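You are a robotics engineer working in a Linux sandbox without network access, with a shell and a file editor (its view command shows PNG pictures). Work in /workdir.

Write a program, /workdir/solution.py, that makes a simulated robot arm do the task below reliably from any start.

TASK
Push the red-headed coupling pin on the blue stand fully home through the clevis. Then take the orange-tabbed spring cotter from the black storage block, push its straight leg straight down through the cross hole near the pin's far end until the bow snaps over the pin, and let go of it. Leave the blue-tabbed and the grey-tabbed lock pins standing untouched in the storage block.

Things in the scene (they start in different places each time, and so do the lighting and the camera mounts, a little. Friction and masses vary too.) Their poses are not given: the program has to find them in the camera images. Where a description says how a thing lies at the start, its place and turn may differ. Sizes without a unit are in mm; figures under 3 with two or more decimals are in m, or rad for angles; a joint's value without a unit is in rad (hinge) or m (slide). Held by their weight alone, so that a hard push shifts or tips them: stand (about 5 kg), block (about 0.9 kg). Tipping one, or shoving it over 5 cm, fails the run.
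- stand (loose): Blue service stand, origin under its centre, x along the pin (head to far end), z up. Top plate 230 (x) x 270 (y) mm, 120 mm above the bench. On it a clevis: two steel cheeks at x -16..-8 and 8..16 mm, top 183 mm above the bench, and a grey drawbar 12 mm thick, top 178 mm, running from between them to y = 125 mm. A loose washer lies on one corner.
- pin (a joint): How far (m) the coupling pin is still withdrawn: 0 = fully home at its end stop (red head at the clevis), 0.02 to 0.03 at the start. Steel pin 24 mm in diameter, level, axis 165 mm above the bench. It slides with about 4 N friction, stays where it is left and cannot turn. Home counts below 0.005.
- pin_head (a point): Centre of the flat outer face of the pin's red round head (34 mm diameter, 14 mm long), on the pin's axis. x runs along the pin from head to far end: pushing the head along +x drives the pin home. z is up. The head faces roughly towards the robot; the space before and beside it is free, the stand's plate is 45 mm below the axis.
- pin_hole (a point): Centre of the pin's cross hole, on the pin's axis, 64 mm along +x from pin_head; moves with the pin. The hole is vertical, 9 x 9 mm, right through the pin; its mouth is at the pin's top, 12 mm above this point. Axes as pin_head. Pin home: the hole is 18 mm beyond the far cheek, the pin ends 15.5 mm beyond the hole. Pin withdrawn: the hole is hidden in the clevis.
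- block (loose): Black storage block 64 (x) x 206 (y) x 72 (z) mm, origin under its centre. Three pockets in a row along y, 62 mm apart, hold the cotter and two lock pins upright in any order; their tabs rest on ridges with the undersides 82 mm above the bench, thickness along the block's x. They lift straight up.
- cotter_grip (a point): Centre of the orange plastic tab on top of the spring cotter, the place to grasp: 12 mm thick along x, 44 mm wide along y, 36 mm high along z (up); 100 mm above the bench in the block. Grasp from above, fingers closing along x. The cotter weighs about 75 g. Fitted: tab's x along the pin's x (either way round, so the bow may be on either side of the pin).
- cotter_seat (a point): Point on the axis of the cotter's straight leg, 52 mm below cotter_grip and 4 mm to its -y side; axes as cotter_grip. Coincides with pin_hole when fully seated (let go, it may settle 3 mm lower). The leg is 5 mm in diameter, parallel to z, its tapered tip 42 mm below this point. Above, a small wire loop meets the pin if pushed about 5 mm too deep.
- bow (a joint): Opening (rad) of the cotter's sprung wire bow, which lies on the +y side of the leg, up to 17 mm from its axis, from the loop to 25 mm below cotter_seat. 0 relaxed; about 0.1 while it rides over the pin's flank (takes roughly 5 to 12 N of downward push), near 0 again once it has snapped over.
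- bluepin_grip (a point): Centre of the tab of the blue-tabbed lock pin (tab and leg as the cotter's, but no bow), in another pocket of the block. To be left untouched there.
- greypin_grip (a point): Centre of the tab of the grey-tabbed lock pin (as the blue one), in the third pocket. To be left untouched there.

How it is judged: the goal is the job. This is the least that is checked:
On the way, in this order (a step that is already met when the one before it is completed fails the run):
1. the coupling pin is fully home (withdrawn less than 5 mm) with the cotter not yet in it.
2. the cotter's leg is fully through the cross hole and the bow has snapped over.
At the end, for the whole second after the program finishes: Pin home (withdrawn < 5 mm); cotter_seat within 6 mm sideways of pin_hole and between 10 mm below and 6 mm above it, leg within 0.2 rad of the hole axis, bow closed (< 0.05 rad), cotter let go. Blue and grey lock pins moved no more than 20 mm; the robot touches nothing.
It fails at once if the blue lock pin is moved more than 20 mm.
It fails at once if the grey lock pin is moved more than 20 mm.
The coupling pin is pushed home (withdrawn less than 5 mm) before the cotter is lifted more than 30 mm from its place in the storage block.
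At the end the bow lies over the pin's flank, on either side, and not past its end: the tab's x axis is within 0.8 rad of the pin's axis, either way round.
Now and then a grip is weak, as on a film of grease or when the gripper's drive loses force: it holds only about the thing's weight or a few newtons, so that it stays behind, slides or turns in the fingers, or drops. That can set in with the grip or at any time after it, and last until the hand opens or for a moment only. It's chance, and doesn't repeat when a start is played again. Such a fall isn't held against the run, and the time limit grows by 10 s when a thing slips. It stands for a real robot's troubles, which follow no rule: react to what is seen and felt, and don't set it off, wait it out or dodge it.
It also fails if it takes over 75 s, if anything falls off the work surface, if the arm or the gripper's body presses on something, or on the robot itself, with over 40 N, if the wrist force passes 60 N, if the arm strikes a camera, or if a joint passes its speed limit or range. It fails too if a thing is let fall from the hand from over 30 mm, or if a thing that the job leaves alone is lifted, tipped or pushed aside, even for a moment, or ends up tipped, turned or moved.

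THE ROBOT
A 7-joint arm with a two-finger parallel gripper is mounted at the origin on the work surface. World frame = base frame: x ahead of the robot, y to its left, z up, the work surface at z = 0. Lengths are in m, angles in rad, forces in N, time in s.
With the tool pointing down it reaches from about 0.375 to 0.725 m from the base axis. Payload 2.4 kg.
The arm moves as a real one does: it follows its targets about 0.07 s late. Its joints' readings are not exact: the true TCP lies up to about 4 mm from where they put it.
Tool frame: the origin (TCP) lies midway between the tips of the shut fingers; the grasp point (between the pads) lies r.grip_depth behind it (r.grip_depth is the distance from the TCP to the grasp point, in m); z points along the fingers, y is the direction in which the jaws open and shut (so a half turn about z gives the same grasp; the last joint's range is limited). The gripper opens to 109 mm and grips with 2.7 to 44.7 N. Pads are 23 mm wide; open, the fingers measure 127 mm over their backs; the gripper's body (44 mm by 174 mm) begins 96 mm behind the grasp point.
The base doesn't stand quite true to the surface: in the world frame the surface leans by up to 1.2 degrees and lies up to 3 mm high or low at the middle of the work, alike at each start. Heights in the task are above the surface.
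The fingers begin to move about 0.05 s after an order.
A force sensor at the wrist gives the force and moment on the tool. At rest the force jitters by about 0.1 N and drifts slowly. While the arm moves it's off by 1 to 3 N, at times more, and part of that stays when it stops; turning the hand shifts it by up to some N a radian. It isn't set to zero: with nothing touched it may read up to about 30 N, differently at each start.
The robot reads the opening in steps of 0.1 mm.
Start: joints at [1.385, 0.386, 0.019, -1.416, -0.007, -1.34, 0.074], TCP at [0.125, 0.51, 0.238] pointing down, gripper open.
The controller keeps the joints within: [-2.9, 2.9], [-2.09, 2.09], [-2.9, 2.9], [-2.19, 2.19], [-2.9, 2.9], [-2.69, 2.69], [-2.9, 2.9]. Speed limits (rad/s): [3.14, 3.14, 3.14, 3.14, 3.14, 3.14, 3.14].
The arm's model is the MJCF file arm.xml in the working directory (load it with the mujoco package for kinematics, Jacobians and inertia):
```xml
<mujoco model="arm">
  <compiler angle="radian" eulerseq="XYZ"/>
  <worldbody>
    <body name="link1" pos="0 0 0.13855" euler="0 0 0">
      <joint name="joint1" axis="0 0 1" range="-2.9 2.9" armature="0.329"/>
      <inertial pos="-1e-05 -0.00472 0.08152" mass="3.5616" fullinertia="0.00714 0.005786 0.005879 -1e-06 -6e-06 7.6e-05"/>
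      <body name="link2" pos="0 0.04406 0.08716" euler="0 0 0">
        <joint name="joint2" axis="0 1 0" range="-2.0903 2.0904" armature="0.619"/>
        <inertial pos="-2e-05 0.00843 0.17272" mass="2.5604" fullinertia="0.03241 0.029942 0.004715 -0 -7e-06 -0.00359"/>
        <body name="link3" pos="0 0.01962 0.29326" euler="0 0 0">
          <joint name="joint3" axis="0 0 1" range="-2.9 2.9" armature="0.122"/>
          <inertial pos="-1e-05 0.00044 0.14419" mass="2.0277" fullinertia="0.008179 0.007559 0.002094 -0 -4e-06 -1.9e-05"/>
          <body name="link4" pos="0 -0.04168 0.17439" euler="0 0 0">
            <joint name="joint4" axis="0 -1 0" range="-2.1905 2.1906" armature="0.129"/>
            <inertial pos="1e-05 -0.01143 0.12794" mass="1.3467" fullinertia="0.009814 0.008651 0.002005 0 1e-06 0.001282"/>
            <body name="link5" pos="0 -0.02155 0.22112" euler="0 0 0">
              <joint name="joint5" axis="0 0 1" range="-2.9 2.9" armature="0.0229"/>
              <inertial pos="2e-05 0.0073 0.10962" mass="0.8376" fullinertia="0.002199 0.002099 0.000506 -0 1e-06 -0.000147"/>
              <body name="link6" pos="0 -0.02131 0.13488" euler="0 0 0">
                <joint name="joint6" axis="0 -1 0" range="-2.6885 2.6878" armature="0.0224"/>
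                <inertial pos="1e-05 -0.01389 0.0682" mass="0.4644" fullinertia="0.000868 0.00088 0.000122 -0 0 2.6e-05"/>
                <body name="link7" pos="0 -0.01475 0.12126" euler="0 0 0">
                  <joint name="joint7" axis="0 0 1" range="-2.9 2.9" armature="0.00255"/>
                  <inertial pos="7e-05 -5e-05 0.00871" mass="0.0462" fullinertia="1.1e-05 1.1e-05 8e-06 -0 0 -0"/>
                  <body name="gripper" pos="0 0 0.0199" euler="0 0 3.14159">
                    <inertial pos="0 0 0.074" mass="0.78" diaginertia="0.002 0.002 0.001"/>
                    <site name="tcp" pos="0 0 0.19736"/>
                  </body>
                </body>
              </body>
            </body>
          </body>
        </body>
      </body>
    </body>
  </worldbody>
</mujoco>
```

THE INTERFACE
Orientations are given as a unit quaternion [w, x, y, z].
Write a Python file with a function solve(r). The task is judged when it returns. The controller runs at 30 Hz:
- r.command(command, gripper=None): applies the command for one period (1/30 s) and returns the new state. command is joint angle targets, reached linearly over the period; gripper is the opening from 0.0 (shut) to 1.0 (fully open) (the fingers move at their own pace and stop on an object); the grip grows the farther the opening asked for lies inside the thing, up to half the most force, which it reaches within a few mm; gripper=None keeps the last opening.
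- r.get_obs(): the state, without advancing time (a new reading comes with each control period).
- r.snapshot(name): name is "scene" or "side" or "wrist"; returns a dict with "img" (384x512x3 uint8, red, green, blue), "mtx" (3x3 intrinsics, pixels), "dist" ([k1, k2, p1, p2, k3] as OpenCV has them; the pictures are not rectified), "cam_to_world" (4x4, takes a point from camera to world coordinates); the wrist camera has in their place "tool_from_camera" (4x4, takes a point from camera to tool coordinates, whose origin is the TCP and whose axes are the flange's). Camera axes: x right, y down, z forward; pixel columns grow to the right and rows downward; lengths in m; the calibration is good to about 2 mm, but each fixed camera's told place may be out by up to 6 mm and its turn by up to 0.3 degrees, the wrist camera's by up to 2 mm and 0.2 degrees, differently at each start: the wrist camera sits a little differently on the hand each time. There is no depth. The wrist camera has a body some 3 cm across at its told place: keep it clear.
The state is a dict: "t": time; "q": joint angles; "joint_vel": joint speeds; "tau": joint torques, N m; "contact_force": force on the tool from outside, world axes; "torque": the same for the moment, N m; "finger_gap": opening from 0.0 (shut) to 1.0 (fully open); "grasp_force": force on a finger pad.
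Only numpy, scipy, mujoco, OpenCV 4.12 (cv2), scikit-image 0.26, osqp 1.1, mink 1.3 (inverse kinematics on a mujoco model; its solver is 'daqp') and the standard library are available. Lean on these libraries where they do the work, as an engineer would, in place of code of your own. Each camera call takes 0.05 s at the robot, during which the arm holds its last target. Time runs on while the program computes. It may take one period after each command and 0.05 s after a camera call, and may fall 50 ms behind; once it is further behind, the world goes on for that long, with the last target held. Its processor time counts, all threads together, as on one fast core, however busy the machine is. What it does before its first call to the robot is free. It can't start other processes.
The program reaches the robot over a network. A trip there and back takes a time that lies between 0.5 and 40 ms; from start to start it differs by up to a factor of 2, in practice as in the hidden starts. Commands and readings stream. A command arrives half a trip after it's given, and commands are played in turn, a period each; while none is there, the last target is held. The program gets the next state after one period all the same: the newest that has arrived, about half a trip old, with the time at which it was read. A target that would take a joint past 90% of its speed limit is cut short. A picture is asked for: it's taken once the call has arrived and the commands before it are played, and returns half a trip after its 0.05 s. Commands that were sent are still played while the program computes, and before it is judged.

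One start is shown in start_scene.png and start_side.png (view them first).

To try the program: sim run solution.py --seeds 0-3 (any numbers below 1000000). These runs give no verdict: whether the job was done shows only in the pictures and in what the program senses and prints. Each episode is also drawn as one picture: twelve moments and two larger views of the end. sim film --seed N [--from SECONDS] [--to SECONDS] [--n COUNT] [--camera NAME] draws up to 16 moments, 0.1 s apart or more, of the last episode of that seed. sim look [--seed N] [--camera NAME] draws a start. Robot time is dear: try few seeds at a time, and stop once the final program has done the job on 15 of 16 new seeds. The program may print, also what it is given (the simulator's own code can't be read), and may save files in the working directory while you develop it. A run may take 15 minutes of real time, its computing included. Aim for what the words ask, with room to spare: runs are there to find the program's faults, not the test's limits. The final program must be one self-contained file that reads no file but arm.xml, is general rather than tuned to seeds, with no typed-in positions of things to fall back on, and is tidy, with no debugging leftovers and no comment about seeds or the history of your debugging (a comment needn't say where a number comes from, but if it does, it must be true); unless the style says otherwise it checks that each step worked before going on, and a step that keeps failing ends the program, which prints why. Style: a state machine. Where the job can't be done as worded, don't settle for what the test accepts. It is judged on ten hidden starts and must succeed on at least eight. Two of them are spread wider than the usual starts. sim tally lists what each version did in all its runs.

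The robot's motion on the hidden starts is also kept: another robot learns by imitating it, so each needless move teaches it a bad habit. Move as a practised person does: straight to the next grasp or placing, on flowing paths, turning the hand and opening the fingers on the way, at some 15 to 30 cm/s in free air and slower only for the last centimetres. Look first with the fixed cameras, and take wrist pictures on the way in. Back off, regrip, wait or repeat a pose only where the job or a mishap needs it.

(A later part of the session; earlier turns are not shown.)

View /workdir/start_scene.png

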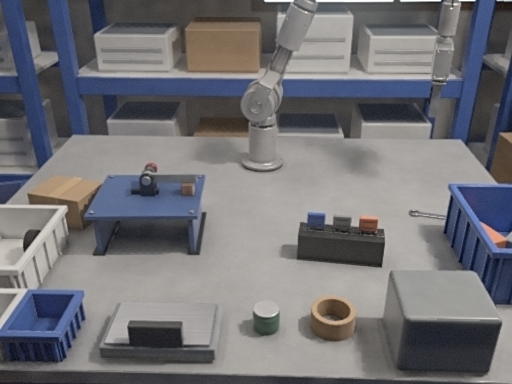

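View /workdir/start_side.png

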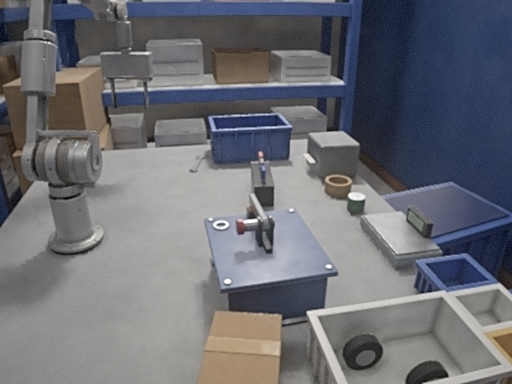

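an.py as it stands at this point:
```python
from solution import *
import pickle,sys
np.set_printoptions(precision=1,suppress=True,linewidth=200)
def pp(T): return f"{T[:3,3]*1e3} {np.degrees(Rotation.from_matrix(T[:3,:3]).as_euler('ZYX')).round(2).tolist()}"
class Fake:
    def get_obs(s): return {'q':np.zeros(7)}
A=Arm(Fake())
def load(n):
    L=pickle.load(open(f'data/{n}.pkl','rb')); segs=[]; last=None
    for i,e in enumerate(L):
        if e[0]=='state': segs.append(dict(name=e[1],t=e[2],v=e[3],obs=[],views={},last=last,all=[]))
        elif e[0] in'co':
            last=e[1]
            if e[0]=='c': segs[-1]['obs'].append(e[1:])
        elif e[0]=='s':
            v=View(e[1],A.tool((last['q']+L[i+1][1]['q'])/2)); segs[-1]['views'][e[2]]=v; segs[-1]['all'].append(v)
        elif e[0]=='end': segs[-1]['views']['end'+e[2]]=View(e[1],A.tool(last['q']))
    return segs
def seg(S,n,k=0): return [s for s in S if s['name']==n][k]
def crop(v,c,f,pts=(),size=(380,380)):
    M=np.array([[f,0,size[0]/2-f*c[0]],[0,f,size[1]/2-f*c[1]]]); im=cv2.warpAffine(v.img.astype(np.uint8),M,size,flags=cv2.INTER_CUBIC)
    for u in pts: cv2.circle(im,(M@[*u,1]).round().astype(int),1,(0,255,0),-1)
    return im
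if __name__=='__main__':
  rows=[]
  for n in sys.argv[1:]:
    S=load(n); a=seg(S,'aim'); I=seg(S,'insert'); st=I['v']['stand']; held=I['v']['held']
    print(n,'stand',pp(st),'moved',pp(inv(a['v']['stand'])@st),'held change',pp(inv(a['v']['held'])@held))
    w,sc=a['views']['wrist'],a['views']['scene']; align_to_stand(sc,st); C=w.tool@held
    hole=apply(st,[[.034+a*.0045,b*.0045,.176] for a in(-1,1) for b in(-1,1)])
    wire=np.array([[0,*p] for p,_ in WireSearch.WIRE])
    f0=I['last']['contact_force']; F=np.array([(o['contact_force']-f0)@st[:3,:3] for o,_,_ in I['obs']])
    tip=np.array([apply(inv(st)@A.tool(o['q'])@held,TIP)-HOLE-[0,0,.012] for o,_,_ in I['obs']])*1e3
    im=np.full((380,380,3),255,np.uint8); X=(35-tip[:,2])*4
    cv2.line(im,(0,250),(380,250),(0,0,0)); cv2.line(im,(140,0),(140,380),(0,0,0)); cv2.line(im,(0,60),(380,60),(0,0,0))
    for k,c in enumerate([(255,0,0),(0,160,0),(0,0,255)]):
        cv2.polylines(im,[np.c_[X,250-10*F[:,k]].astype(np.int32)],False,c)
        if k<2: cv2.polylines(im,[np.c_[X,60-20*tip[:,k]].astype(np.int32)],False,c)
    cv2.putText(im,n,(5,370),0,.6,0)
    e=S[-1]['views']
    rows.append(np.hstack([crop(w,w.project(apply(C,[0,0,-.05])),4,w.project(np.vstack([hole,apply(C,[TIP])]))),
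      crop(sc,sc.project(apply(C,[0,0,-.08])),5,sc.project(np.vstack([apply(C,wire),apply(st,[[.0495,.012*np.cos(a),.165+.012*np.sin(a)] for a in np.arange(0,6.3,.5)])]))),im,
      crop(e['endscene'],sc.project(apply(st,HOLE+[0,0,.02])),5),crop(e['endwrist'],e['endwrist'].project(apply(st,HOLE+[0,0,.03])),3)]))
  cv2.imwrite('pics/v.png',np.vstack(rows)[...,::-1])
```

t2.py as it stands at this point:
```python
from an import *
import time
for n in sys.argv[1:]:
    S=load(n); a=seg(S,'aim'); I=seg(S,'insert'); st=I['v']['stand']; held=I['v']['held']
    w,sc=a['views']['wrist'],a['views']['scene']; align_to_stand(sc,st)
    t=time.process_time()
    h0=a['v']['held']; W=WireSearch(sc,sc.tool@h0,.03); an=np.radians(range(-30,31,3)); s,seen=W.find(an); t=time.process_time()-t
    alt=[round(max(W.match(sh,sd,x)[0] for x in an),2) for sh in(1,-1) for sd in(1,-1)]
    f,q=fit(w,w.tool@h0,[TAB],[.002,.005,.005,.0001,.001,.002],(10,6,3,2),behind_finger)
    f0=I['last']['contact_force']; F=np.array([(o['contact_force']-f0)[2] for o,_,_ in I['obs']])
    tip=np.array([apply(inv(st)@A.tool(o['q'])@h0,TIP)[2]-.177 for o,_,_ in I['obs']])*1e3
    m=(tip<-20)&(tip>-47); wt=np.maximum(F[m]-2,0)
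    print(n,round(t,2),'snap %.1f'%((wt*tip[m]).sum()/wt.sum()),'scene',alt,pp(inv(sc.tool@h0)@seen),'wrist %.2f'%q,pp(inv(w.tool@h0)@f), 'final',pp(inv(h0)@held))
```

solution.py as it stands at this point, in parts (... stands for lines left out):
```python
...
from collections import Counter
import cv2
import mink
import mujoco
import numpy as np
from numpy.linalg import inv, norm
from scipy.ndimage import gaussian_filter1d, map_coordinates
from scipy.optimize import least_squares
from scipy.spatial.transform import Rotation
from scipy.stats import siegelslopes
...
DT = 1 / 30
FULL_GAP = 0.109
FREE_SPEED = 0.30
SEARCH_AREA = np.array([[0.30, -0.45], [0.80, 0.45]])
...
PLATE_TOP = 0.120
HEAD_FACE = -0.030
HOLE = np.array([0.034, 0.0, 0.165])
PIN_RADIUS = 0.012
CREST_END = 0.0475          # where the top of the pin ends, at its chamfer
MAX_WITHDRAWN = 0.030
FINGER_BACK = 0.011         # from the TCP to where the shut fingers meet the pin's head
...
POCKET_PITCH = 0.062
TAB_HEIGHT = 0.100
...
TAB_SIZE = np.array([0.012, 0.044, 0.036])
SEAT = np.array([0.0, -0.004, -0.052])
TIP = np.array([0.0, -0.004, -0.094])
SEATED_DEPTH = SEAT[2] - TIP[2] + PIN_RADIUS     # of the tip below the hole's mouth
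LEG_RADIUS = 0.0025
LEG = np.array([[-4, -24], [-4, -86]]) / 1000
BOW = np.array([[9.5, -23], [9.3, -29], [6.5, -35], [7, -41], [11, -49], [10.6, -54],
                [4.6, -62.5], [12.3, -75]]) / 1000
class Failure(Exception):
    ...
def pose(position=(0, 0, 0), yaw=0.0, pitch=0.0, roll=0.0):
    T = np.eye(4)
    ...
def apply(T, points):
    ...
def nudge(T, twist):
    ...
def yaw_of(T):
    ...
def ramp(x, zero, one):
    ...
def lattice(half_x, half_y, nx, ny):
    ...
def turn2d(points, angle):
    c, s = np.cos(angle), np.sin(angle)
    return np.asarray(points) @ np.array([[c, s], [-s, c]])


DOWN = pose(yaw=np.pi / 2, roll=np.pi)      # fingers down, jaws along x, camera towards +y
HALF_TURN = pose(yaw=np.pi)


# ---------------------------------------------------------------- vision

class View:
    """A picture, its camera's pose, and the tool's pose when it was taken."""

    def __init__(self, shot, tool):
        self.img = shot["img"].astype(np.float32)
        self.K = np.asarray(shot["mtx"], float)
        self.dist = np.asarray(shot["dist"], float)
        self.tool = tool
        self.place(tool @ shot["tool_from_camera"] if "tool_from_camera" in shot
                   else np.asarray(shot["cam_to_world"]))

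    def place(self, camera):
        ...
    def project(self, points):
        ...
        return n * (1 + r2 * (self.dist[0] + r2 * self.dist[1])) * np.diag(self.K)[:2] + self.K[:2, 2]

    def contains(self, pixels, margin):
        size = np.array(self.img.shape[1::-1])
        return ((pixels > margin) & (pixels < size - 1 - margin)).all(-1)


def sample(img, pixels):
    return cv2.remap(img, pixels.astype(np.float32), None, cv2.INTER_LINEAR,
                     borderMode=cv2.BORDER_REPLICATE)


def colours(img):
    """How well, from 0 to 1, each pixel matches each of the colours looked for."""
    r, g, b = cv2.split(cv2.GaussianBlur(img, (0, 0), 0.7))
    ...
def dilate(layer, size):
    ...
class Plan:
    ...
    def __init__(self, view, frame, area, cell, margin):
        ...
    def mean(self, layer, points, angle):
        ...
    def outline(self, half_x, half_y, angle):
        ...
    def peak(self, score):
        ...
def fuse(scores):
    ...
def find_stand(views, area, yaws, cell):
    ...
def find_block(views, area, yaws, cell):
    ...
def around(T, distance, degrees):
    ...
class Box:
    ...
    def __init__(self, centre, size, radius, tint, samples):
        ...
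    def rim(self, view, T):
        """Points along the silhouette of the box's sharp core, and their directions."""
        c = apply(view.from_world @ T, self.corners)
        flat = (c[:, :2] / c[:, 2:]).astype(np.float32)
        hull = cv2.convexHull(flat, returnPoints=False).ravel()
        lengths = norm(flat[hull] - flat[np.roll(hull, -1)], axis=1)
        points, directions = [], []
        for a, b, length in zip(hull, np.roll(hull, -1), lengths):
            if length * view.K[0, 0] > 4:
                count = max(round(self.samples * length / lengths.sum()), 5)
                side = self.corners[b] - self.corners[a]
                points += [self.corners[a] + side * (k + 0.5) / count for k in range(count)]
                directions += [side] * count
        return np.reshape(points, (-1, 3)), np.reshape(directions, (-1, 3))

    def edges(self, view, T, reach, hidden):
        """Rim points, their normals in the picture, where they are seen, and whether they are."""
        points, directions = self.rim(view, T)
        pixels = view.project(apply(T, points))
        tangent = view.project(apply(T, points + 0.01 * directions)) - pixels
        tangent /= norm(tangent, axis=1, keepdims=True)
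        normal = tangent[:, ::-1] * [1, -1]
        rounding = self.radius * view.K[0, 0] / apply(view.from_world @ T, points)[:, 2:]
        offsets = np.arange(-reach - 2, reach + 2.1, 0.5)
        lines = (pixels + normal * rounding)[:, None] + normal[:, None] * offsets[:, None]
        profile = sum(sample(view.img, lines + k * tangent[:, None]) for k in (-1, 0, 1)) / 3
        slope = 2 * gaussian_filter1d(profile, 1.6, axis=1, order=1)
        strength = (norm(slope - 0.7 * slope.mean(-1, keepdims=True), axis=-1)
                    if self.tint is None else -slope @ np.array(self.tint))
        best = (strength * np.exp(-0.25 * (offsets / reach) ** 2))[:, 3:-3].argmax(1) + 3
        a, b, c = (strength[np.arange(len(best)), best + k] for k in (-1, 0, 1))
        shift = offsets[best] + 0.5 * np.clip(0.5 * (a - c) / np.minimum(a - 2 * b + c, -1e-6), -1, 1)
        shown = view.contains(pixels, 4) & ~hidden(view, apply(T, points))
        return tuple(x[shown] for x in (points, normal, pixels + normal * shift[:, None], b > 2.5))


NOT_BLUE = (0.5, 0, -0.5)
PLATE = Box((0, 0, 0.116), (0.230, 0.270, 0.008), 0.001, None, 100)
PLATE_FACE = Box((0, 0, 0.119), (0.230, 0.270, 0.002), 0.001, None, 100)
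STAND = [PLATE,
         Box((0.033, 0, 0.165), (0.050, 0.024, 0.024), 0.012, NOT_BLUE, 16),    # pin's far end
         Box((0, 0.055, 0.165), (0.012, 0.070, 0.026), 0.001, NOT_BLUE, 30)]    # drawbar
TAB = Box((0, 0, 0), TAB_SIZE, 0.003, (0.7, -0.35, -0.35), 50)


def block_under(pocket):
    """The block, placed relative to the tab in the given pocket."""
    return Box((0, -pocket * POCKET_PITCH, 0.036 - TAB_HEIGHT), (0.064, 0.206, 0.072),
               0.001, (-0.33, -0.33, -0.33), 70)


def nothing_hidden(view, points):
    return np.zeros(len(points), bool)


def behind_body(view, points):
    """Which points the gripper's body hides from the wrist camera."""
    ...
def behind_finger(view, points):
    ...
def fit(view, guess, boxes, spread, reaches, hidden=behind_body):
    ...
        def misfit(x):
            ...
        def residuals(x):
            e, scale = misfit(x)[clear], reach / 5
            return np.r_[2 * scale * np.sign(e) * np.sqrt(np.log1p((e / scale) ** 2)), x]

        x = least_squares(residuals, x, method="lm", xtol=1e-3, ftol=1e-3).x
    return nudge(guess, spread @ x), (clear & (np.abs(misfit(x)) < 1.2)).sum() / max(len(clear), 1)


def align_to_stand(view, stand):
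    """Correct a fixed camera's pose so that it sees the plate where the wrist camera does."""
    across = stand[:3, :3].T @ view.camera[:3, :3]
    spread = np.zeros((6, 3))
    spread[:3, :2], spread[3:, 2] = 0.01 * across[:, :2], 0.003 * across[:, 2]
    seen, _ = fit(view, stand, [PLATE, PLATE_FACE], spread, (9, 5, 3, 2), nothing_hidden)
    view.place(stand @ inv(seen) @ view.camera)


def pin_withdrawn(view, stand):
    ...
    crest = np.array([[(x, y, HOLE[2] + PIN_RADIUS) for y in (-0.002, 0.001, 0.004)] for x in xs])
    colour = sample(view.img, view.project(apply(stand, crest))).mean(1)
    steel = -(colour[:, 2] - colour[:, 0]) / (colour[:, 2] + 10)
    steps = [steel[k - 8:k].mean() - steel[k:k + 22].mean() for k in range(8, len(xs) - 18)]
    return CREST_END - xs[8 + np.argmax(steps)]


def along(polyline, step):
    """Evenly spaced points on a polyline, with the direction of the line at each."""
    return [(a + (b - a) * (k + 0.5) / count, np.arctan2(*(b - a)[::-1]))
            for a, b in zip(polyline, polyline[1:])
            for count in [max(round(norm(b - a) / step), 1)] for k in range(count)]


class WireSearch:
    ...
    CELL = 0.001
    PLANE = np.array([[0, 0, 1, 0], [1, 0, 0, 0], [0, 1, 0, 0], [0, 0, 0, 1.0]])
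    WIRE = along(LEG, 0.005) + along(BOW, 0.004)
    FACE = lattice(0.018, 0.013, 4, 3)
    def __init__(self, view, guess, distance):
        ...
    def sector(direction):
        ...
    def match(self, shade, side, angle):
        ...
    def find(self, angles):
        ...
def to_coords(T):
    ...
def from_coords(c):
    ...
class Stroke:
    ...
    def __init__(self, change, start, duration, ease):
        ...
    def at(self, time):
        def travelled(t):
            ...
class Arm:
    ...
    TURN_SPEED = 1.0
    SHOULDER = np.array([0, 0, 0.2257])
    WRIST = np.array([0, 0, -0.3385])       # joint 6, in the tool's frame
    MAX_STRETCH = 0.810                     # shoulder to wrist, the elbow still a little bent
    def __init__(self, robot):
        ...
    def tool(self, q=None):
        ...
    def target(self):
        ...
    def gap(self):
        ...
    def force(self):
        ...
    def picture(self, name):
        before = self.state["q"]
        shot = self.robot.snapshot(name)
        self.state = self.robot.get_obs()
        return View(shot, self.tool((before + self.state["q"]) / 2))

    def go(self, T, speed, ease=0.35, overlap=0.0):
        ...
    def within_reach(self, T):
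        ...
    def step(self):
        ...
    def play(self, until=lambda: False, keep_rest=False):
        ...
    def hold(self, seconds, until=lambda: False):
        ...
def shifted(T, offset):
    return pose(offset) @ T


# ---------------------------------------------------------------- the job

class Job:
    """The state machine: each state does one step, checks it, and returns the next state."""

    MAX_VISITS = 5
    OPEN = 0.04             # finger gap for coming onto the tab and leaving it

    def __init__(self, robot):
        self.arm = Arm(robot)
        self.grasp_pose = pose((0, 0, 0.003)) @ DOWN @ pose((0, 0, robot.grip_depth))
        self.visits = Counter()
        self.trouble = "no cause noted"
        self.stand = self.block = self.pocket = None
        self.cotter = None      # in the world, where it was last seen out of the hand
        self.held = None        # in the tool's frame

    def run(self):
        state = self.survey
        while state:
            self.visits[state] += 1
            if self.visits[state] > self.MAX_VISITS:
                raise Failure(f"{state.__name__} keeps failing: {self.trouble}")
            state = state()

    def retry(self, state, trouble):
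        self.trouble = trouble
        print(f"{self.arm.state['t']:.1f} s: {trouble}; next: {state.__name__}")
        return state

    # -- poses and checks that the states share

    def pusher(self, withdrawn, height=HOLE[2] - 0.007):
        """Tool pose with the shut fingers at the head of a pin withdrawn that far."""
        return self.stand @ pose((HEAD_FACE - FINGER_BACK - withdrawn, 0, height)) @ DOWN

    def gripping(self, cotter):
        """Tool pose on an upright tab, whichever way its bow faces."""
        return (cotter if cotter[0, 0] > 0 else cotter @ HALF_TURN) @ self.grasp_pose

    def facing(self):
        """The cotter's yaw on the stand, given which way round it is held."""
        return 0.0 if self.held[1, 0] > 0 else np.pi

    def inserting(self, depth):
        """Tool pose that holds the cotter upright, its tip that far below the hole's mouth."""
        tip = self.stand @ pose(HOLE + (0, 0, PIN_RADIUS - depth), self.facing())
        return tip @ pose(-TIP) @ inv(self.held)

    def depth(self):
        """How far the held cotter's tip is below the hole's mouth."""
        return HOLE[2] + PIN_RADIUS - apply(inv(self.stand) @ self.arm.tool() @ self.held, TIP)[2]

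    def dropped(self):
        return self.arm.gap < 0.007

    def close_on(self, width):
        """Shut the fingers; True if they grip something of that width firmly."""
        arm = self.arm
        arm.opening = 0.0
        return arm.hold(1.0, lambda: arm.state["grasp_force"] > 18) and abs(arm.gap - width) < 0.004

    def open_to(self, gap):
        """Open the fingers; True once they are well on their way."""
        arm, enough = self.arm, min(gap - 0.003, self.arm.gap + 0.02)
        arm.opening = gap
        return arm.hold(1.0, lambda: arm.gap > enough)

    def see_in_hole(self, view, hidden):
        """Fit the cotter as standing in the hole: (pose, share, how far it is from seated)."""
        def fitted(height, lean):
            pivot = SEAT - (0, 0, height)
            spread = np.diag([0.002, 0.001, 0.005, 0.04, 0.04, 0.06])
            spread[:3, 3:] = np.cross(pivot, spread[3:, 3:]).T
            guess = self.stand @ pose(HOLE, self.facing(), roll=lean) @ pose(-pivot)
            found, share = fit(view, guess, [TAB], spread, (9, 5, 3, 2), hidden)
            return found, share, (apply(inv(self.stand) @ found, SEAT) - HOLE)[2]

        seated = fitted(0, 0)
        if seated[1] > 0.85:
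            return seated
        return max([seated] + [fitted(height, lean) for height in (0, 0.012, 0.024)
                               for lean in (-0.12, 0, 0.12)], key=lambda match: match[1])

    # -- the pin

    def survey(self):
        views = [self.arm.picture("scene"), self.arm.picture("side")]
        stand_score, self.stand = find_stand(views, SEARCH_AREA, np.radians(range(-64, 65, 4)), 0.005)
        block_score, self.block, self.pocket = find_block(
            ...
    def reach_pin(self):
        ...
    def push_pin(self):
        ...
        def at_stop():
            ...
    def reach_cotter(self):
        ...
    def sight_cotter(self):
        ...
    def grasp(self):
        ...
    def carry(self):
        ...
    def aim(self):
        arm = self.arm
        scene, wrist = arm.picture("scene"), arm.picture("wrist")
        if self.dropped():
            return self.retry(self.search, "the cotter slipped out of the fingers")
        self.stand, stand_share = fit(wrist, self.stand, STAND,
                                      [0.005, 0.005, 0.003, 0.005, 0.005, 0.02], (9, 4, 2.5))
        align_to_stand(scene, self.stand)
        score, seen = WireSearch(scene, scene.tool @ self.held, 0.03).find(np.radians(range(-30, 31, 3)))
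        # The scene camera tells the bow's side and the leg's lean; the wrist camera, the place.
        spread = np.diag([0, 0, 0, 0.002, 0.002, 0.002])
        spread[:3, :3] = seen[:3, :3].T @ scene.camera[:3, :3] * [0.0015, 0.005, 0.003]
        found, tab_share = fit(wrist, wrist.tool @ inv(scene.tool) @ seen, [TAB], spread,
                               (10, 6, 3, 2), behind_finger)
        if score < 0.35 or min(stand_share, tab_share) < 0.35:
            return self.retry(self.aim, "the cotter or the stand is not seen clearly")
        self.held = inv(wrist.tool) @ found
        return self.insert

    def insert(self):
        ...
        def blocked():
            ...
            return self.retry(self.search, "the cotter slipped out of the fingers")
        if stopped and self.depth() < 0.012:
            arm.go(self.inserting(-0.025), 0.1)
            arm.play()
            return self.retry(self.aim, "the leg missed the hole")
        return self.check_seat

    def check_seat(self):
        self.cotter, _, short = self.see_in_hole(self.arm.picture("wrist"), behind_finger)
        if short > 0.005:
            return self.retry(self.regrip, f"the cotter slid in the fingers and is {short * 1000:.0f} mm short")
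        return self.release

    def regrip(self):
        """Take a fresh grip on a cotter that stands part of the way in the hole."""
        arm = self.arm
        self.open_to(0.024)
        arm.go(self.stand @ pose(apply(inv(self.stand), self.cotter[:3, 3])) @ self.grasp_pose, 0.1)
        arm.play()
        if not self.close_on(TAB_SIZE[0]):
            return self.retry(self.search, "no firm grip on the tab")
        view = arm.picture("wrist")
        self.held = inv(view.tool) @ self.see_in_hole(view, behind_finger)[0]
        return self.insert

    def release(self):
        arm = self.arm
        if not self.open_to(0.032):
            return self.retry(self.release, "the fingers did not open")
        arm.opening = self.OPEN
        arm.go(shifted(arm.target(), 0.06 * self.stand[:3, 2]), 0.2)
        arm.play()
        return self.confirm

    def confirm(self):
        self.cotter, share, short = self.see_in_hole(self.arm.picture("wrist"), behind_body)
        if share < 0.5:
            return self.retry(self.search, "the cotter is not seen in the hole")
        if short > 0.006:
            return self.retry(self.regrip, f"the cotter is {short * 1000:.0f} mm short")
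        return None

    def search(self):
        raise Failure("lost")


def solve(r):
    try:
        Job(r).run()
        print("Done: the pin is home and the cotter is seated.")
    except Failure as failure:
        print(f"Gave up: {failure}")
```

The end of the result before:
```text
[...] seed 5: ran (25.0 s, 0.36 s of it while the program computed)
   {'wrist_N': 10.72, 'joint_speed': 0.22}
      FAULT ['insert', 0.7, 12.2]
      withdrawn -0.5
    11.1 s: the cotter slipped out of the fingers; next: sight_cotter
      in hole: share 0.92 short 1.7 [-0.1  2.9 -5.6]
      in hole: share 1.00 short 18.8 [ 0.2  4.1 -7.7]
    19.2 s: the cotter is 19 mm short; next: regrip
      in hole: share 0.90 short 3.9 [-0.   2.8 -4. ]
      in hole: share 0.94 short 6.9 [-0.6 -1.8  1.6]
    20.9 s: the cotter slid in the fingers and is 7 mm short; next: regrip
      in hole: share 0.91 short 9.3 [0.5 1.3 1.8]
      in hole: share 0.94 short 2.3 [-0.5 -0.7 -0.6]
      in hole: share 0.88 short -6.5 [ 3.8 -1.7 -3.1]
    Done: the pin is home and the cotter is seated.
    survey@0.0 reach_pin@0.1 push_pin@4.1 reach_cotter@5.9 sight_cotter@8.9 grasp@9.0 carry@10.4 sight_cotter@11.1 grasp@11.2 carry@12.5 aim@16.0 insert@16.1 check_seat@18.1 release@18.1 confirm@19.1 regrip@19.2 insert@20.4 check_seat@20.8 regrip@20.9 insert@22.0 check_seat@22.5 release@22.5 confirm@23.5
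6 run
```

```bash
cd /workdir; cat > t7.py <<'E'
from an import *
rows=[]
for n in 'd0','d2','d3','d4':
    v=seg(load(n),'search')['views']; rows.append(np.hstack([v[k].img for k in('scene','side','wrist')]))
cv2.imwrite('pics/v.png',np.vstack(rows)[...,::-1].astype(np.uint8))
ims=[]
for n in 'd1','d5':
    S=load(n); st=seg(S,'insert')['v']['stand']
    for s in S:
        if s['name'] in('check_seat','confirm','regrip'):
            v=s['views']['wrist']; ims.append(crop(v,v.project(apply(st,HOLE+[0,0,.06])),2.5,size=(250,400)))
    v=S[-1]['views']['endscene']; ims.append(crop(v,v.project(apply(st,HOLE+[0,0,.02])),5,size=(250,400)))
ims+=[ims[0]*0]*(12-len(ims))
cv2.imwrite('pics/v1.png',np.vstack([np.hstack(ims[:6]),np.hstack(ims[6:12])])[...,::-1])
S=load('d5'); c=seg(S,'carry')
for o,q,g in c['obs'][::2]: print(round(o['t'],2),round(A.tool(o['q'])[2,3],3),round(o['finger_gap']*109,1),round(o['grasp_force'],1))
for n in 's12','r10':
    c=seg(load(n),'carry'); print([round(o['grasp_force']) for o,q,g in c['obs']])
E
python t7.py
```

View /workdir/pics/v.png

View /workdir/pics/v1.png

```text
10.41 0.095 11.9 22.3
10.47 0.095 11.9 22.3
10.54 0.095 12.0 16.8
10.61 0.096 12.0 2.3
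10.68 0.101 12.0 1.7
10.74 0.111 12.0 1.7
10.81 0.124 9.6 0.0
10.88 0.137 2.4 0.0
10.94 0.147 2.9 0.0
11.01 0.147 10.3 0.0
11.07 0.148 19.5 0.0
11.14 0.148 29.1 0.0
[22, 22, 22, 22, 22, 22, 22, 22, 22, 22, 22, 22, 22, 22, 22, 22, 22, 22, 22, 22, 22, 22, 22, 22, 22, 22, 22, 22, 22, 22, 22, 22, 22, 22, 22, 22, 22, 22, 22, 22, 22, 22, 22, 22, 22, 22, 22, 22, 9, 7, 22, 22, 22, 22, 22, 22, 22, 22, 22, 22, 22, 22, 22, 22, 22, 22, 22, 22, 22, 22, 22, 22, 22, 22, 22, 22, 22, 22, 22, 22, 22, 22, 22, 22, 22, 22, 22, 22, 22, 22, 22]
[22, 22, 22, 22, 22, 22, 22, 22, 22, 22, 22, 22, 22, 22, 22, 22, 22, 22, 22, 22, 22, 22, 22, 22, 22, 22, 22, 22, 10, 7, 6, 6, 22, 22, 22, 22, 22, 22, 22, 22, 22, 22, 22, 22, 22, 22, 22, 22, 22, 22, 22, 22, 22, 22, 22, 22, 22, 22, 22, 22, 22, 22, 22, 22, 22, 22, 22, 22, 22]
```

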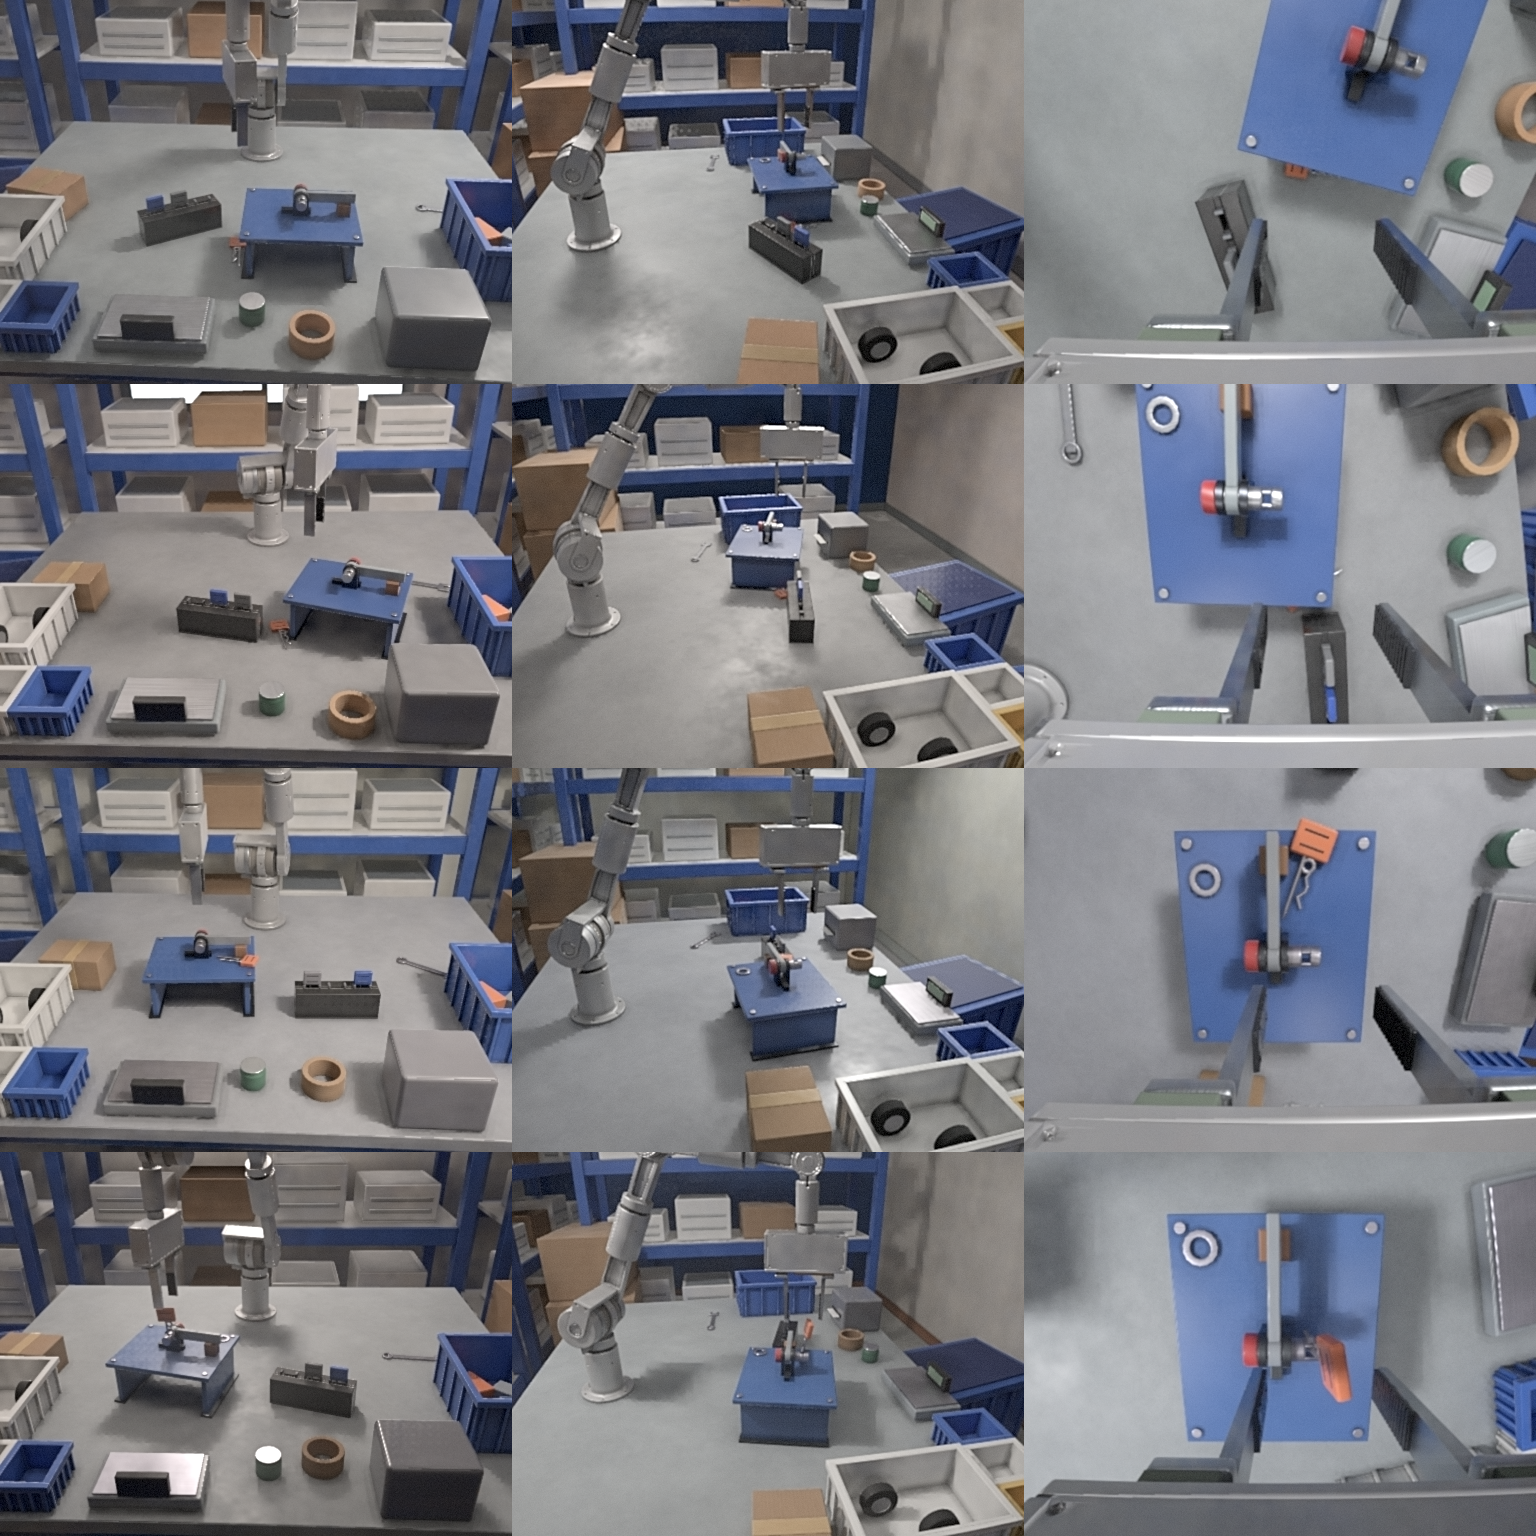

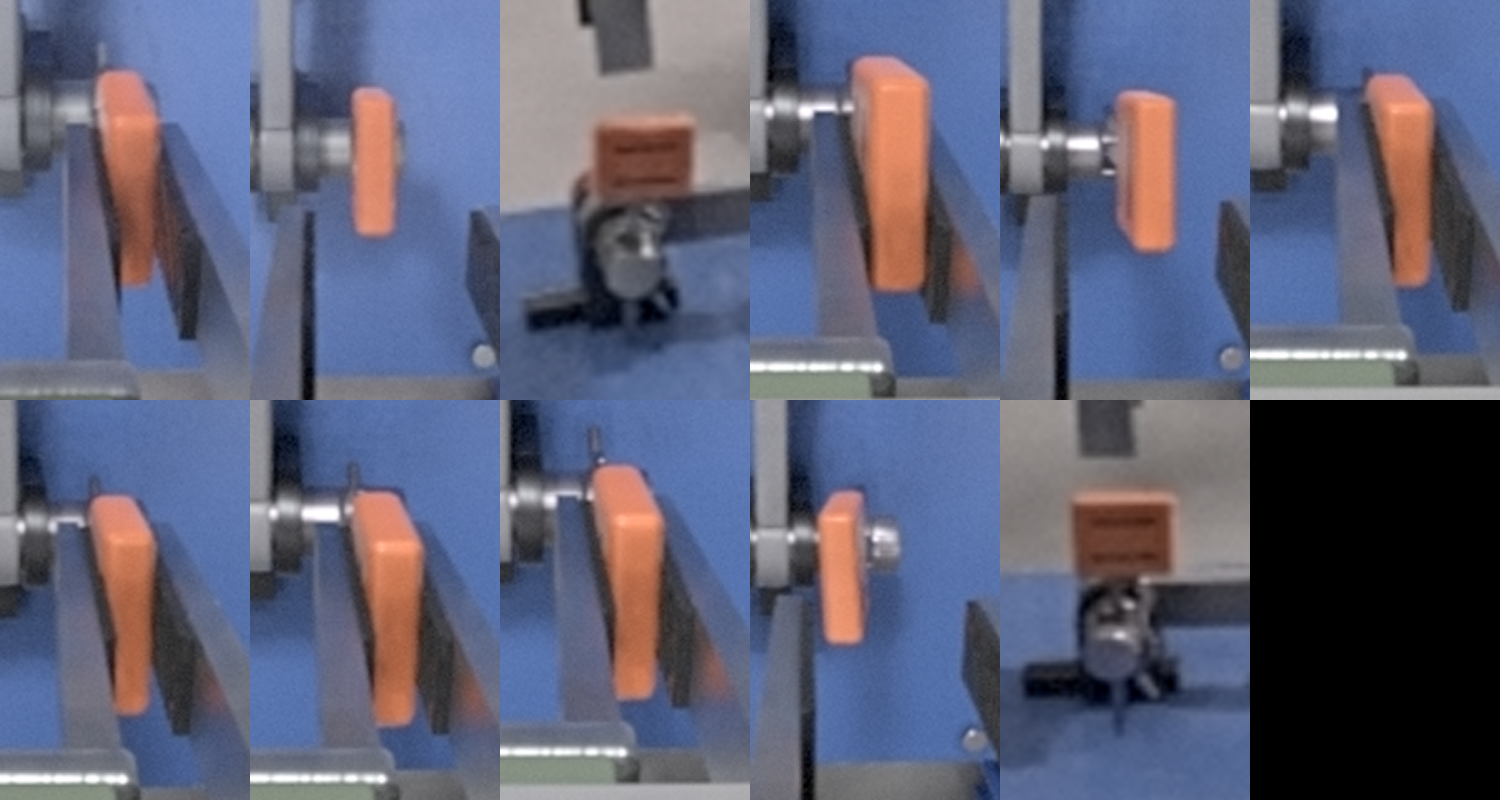

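```bash
cd /workdir; python - <<'E'
s=open('solution.py').read()
def sub(a,b,new):
    global s
    i=s.index(a); j=s.index(b,i); s=s[:i]+new+s[j:]
def rep(a,b):
    global s
    assert a in s,a
    s=s.replace(a,b)
rep('''"""A picture, its camera's pose, and the tool's pose when it was taken."""

    def __init__(self, shot, tool):''','''"""A picture and its camera, with the tool's pose and finger gap when it was taken."""

    def __init__(self, shot, tool, gap):''')
rep("        self.tool = tool\n","        self.tool, self.gap = tool, gap\n")
rep('''

def sample(img''','''
    def hidden(self, points):
        """Which points lie behind the gripper's body or its nearer finger."""
        to_tool = inv(self.tool)
        start, eye = apply(to_tool, points), apply(to_tool, self.camera[:3, 3])
        pad = np.sign(eye[1]) * (self.gap / 2 + np.array([-0.005, 0.012]))
        boxes = np.array([[(-0.022, -0.087, -0.160), (0.022, 0.087, -0.1075)],
                          [(-0.014, pad.min(), -0.1075), (0.014, pad.max(), 0.003)]])
        crossings = (boxes[:, :, None] - start) / (eye - start + 1e-9)
        enter, leave = crossings.min(1).max(-1), crossings.max(1).min(-1)
        return ((enter < leave) & (leave > 0)).any(0)


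def sample(img''')
rep("def edges(self, view, T, reach, hidden)","def edges(self, view, T, reach)")
rep("~hidden(view, apply(T, points))","~view.hidden(apply(T, points))")
rep("lengths.sum()), 5)","lengths.sum()), 8)")
rep("(0.7, -0.35, -0.35), 50)","(0.7, -0.35, -0.35), 40)")
sub("def nothing_hidden","def align_to_stand",'''def fit(views, guess, boxes, spread, reaches):
    """Refine a pose on silhouette edges: (pose, share of the rim that agrees).

    spread is the guess's uncertainty: six standard deviations, or columns of twists.
    reaches are the pixels searched to either side of the rim, round by round.
    """
    spread = np.diag(spread) if np.ndim(spread) == 1 else spread
    x = np.zeros(spread.shape[1])
    for reach in reaches:
        found = [(view, *box.edges(view, nudge(guess, spread @ x), reach))
                 for view in views for box in boxes]
        clear = np.concatenate([edges[-1] for edges in found])

        def misfit(x):
            T = nudge(guess, spread @ x)
            return np.concatenate([((view.project(apply(T, points)) - seen) * normals).sum(1)
                                   for view, points, normals, seen, _ in found])

        def residuals(x):
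            e, scale = misfit(x)[clear], reach / 5
            return np.r_[2 * scale * np.sign(e) * np.sqrt(np.log1p((e / scale) ** 2)), x]

        x = least_squares(residuals, x, method="lm", xtol=1e-3, ftol=1e-3).x
    return nudge(guess, spread @ x), (clear & (np.abs(misfit(x)) < 1.2)).sum() / max(len(clear), 1)


''')
rep(", (9, 5, 3, 2), nothing_hidden)",", (9, 5, 3, 2))")
s=s.replace("fit(view,","fit([view],").replace("fit(wrist,","fit([wrist],")
rep("(10, 6, 3, 2), behind_finger)","(10, 6, 3, 2))")
rep('''[TAB], spread,
                               (10''','''[TAB], spread, (10''')
rep('''self.state["q"]) / 2))''','''self.state["q"]) / 2), self.gap)''')
rep('''def along(polyline''','''def find_in_hole(views, stand, facing):
    """The cotter as it stands in the hole: (pose, share that agrees, how far from seated)."""
    leans = np.linspace(-0.21, 0.21, 7)
    turns = Rotation.from_euler("ZYX", [(facing + yaw, pitch, roll) for yaw in np.linspace(-0.6, 0.6, 5)
                                        for pitch in leans for roll in leans]).as_matrix()
    pivots = SEAT - np.outer(np.arange(-0.004, 0.04, 0.004), (0, 0, 1))
    body = np.array([(x, y, z) for x in (-0.004, 0.004) for y, z in lattice(0.02, 0.016, 3, 2)])
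    points = apply(stand, HOLE + np.einsum("tij,pbj->tpbi", turns, body - pivots[:, None]))
    cover = sum(sample(colours(v.img)["orange"], v.project(points.reshape(-1, len(body), 3))).mean(1)
                for v in views)
    turn, pivot = np.unravel_index(cover.argmax(), points.shape[:2])
    guess = pose(HOLE)
    guess[:3, :3] = turns[turn]
    spread = np.diag([0.002, 0.001, 0.008, 0.06, 0.06, 0.2])
    spread[:3, 3:] = np.cross(pivots[pivot], spread[3:, 3:]).T
    found, share = fit(views, stand @ guess @ pose(-pivots[pivot]), [TAB], spread, (7, 4, 3, 2))
    return found, share, (apply(inv(stand) @ found, SEAT) - HOLE)[2]


def along(polyline''')
sub("    def see_in_hole","    # -- the pin",'''    def look_at_hole(self):
        """Note where the cotter stands in the hole: (share that agrees, how far from seated)."""
        scene, wrist = self.arm.picture("scene"), self.arm.picture("wrist")
        align_to_stand(scene, self.stand)
        self.cotter, share, short = find_in_hole([scene, wrist], self.stand, self.facing())
        return share, short

''')
sub("    def check_seat","def solve",'''    def check_seat(self):
        _, short = self.look_at_hole()
        if short > 0.007:
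            self.open_to(0.024)
            return self.retry(self.regrip, f"the cotter slid in the fingers, {short * 1000:.0f} mm short")
        return self.release

    def regrip(self):
        """Take a fresh grip, which also stands it upright, on a cotter part of the way in."""
        arm = self.arm
        _, y, z = apply(inv(self.stand), self.cotter[:3, 3])
        arm.go(self.stand @ pose((HOLE[0], y, z)) @ self.grasp_pose, 0.1)
        arm.play()
        if not self.close_on(TAB_SIZE[0]):
            return self.retry(self.search, "no firm grip on the tab")
        self.look_at_hole()
        self.held = inv(arm.tool()) @ self.cotter
        return self.insert

    def release(self):
        arm = self.arm
        if not self.open_to(0.024):
            return self.retry(self.release, "the fingers did not open")
        arm.opening = self.OPEN
        arm.go(shifted(arm.target(), 0.06 * self.stand[:3, 2]), 0.2)
        arm.play()
        return self.confirm

    def confirm(self):
        share, short = self.look_at_hole()
        if share < 0.5:
            return self.retry(self.search, "the cotter is not seen in the hole")
        if short > 0.006:
            self.open_to(0.07)
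            return self.retry(self.regrip, f"the cotter is {short * 1000:.0f} mm short of seated")
        return None

    def search(self):
        raise Failure("lost")


''')
open('solution.py','w').write(s)
s=open('an.py').read()
s=s.replace("['q'])/2))","['q'])/2),last['finger_gap']*.109)").replace("A.tool(last['q']))","A.tool(last['q']),last['finger_gap']*.109)")
open('an.py','w').write(s)
s=open('rec.py').read()
sub("_see=","_pw=",'''_see=find_in_hole
def find_in_hole(v,st,f):
    x=_see(v,st,f); T=inv(st)@x[0]; print('  in hole: share %.2f short %.1f'%(x[1],x[2]*1e3),np.degrees(Rotation.from_matrix(T[:3,:3]).as_euler('ZYX')).round(1)); return x
''')
open('rec.py','w').write(s)
E
sed -i 's/fit(w,/fit([w],/; s/,behind_finger//' t2.py; python t2.py s5 s6 s8 s12 r3 r4 r7| cut -c1-200
cat > t8.py <<'E'
from an import *
import time
ims=[]
for n in [f'r{i}' for i in range(11)]+'s5 s6 s8 s12 d1 d5 d4 d3'.split():
    S=load(n); st=seg(S,'insert' if n!='d3' else 'aim')['v']['stand']; e=S[-1]['views']; V=[e['endscene'],e['endwrist']]; align_to_stand(V[0],st)
    t=time.process_time(); C,q,sh=find_in_hole(V,st,0); print(n,'%.2f %.1f'%(q,sh*1e3),pp(inv(st)@C),round(time.process_time()-t,3))
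    if n[0]=='d': ims+=[crop(v,v.project(C[:3,3]),f,v.project(apply(C,TAB.rim(v,C)[0])),(240,380)) for v,f in zip(V,(7,3))]
cv2.imwrite('pics/v.png',np.hstack(ims)[...,::-1])
E
python t8.py
```

View /workdir/pics/v.png

```text
s5 0.06 snap -35.3 scene [0.72, 0.48, 0.44, 0.42] [ 0.   1.5 -3. ] [-0.0, 0.0, -0.56] wrist 1.00 [ 0.6  0.2 -1.2] [-0.0, -0.0, -0.0] final [ 0.5  0.4 -0.7] [-0.03, -0.02, -0.88]
s6 0.06 snap -34.7 scene [0.76, 0.57, 0.51, 0.43] [-0.  -0.9 -4. ] [0.0, 0.0, -0.0] wrist 1.00 [-0.  -0.7  0. ] [0.01, 0.0, 0.0] final [ 0.3 -1.4 -2.4] [-0.02, 0.01, -0.66]
s8 0.06 snap -33.9 scene [0.78, 0.56, 0.52, 0.44] [-0.   1.4  0. ] [-0.0, 0.0, -0.77] wrist 1.00 [-0.9 -0.3 -1. ] [0.01, -0.0, 0.0] final [-0.8 -0.4 -1.7] [-0.01, -0.0, -0.81]
s12 0.06 snap -27.6 scene [0.67, 0.5, 0.45, 0.37] [ 0.   0.9 -9. ] [0.0, 0.0, -0.97] wrist 0.88 [-1.5  1.8 -1. ] [0.01, 0.0, 0.0] final [-0.  -0.4 -8.6] [0.01, -0.01, -0.95]
r3 0.06 snap -37.8 scene [0.69, 0.5, 0.45, 0.41] [0.  3.1 4. ] [0.0, 0.0, 0.0] wrist 0.95 [0.3 0.2 1.4] [0.0, 0.0, 0.0] final [-0.1  0.6  2.8] [-0.03, -0.0, 1.51]
r4 0.06 snap -34.5 scene [0.75, 0.59, 0.49, 0.45] [ 0.   1.9 -2. ] [0.0, 0.0, -1.05] wrist 0.95 [ 0.  -0.7 -0.5] [-0.0, 0.0, -0.0] final [-0.9  1.2  1.3] [-0.05, -0.01, -1.03]
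r7 0.06 snap -36.1 scene [0.67, 0.47, 0.42, 0.37] [0.  0.6 1. ] [0.0, 0.0, -0.18] wrist 0.96 [-0.1 -0.4 -1.7] [0.0, 0.0, -0.0] final [-0.3 -0.4 -1.2] [-0.02, -0.01, 0.18]
r0 0.98 -2.6 [ 33.9   6.8 214.2] [0.23, -2.18, -2.02] 0.036
r1 0.98 -2.5 [ 33.8   7.4 214.3] [1.15, -1.9, -2.16] 0.034
r2 1.00 -2.0 [ 31.4   7.1 214.8] [7.32, -2.48, -1.8] 0.031
r3 0.94 0.9 [ 34.4   8.2 217.4] [2.11, -4.02, -3.79] 0.031
r4 0.49 1.6 [ 34.8  -7.6 218.6] [0.05, -2.96, 8.4] 0.029
r5 1.00 -2.1 [ 33.2  11.2 214. ] [0.33, -2.93, -7.02] 0.029
r6 0.93 -2.5 [ 39.1   3.1 214.5] [-6.69, 2.21, -0.28] 0.028
r7 0.59 0.3 [ 34.6  -6.3 217.1] [1.95, -3.64, 10.28] 0.033
r8 0.98 -2.1 [ 37.5   4.7 214.6] [-1.24, 0.56, -2.61] 0.028
r9 0.93 -2.4 [ 33.9  11.4 213.6] [3.22, -1.73, -7.57] 0.036
r10 1.00 -0.1 [ 33.3  11.3 215.9] [1.11, -1.57, -7.4] 0.029
s5 1.00 -1.1 [ 31.9   5.3 215.7] [6.44, -3.94, -0.09] 0.03
s6 0.99 -3.2 [ 33.9   6.5 213.7] [1.65, -2.08, -1.6] 0.032
s8 0.97 0.3 [ 33.8   7.3 217.1] [1.61, -1.71, -2.8] 0.038
s12 0.93 -1.1 [ 33.3   6.9 215.6] [1.2, -3.19, -1.85] 0.031
d1 1.00 -2.0 [ 34.1  10.5 213.9] [0.65, -2.38, -7.84] 0.031
d5 0.92 -2.7 [ 24.3   8.1 213.6] [2.97, -6.81, -3.53] 0.038
d4 0.84 19.6 [ 47.7   5.9 235.9] [11.28, 10.2, 1.65] 0.032
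d3 0.17 -1.6 [ 21.7  -3.3 214.4] [23.78, -12.39, 3.02] 0.038
```

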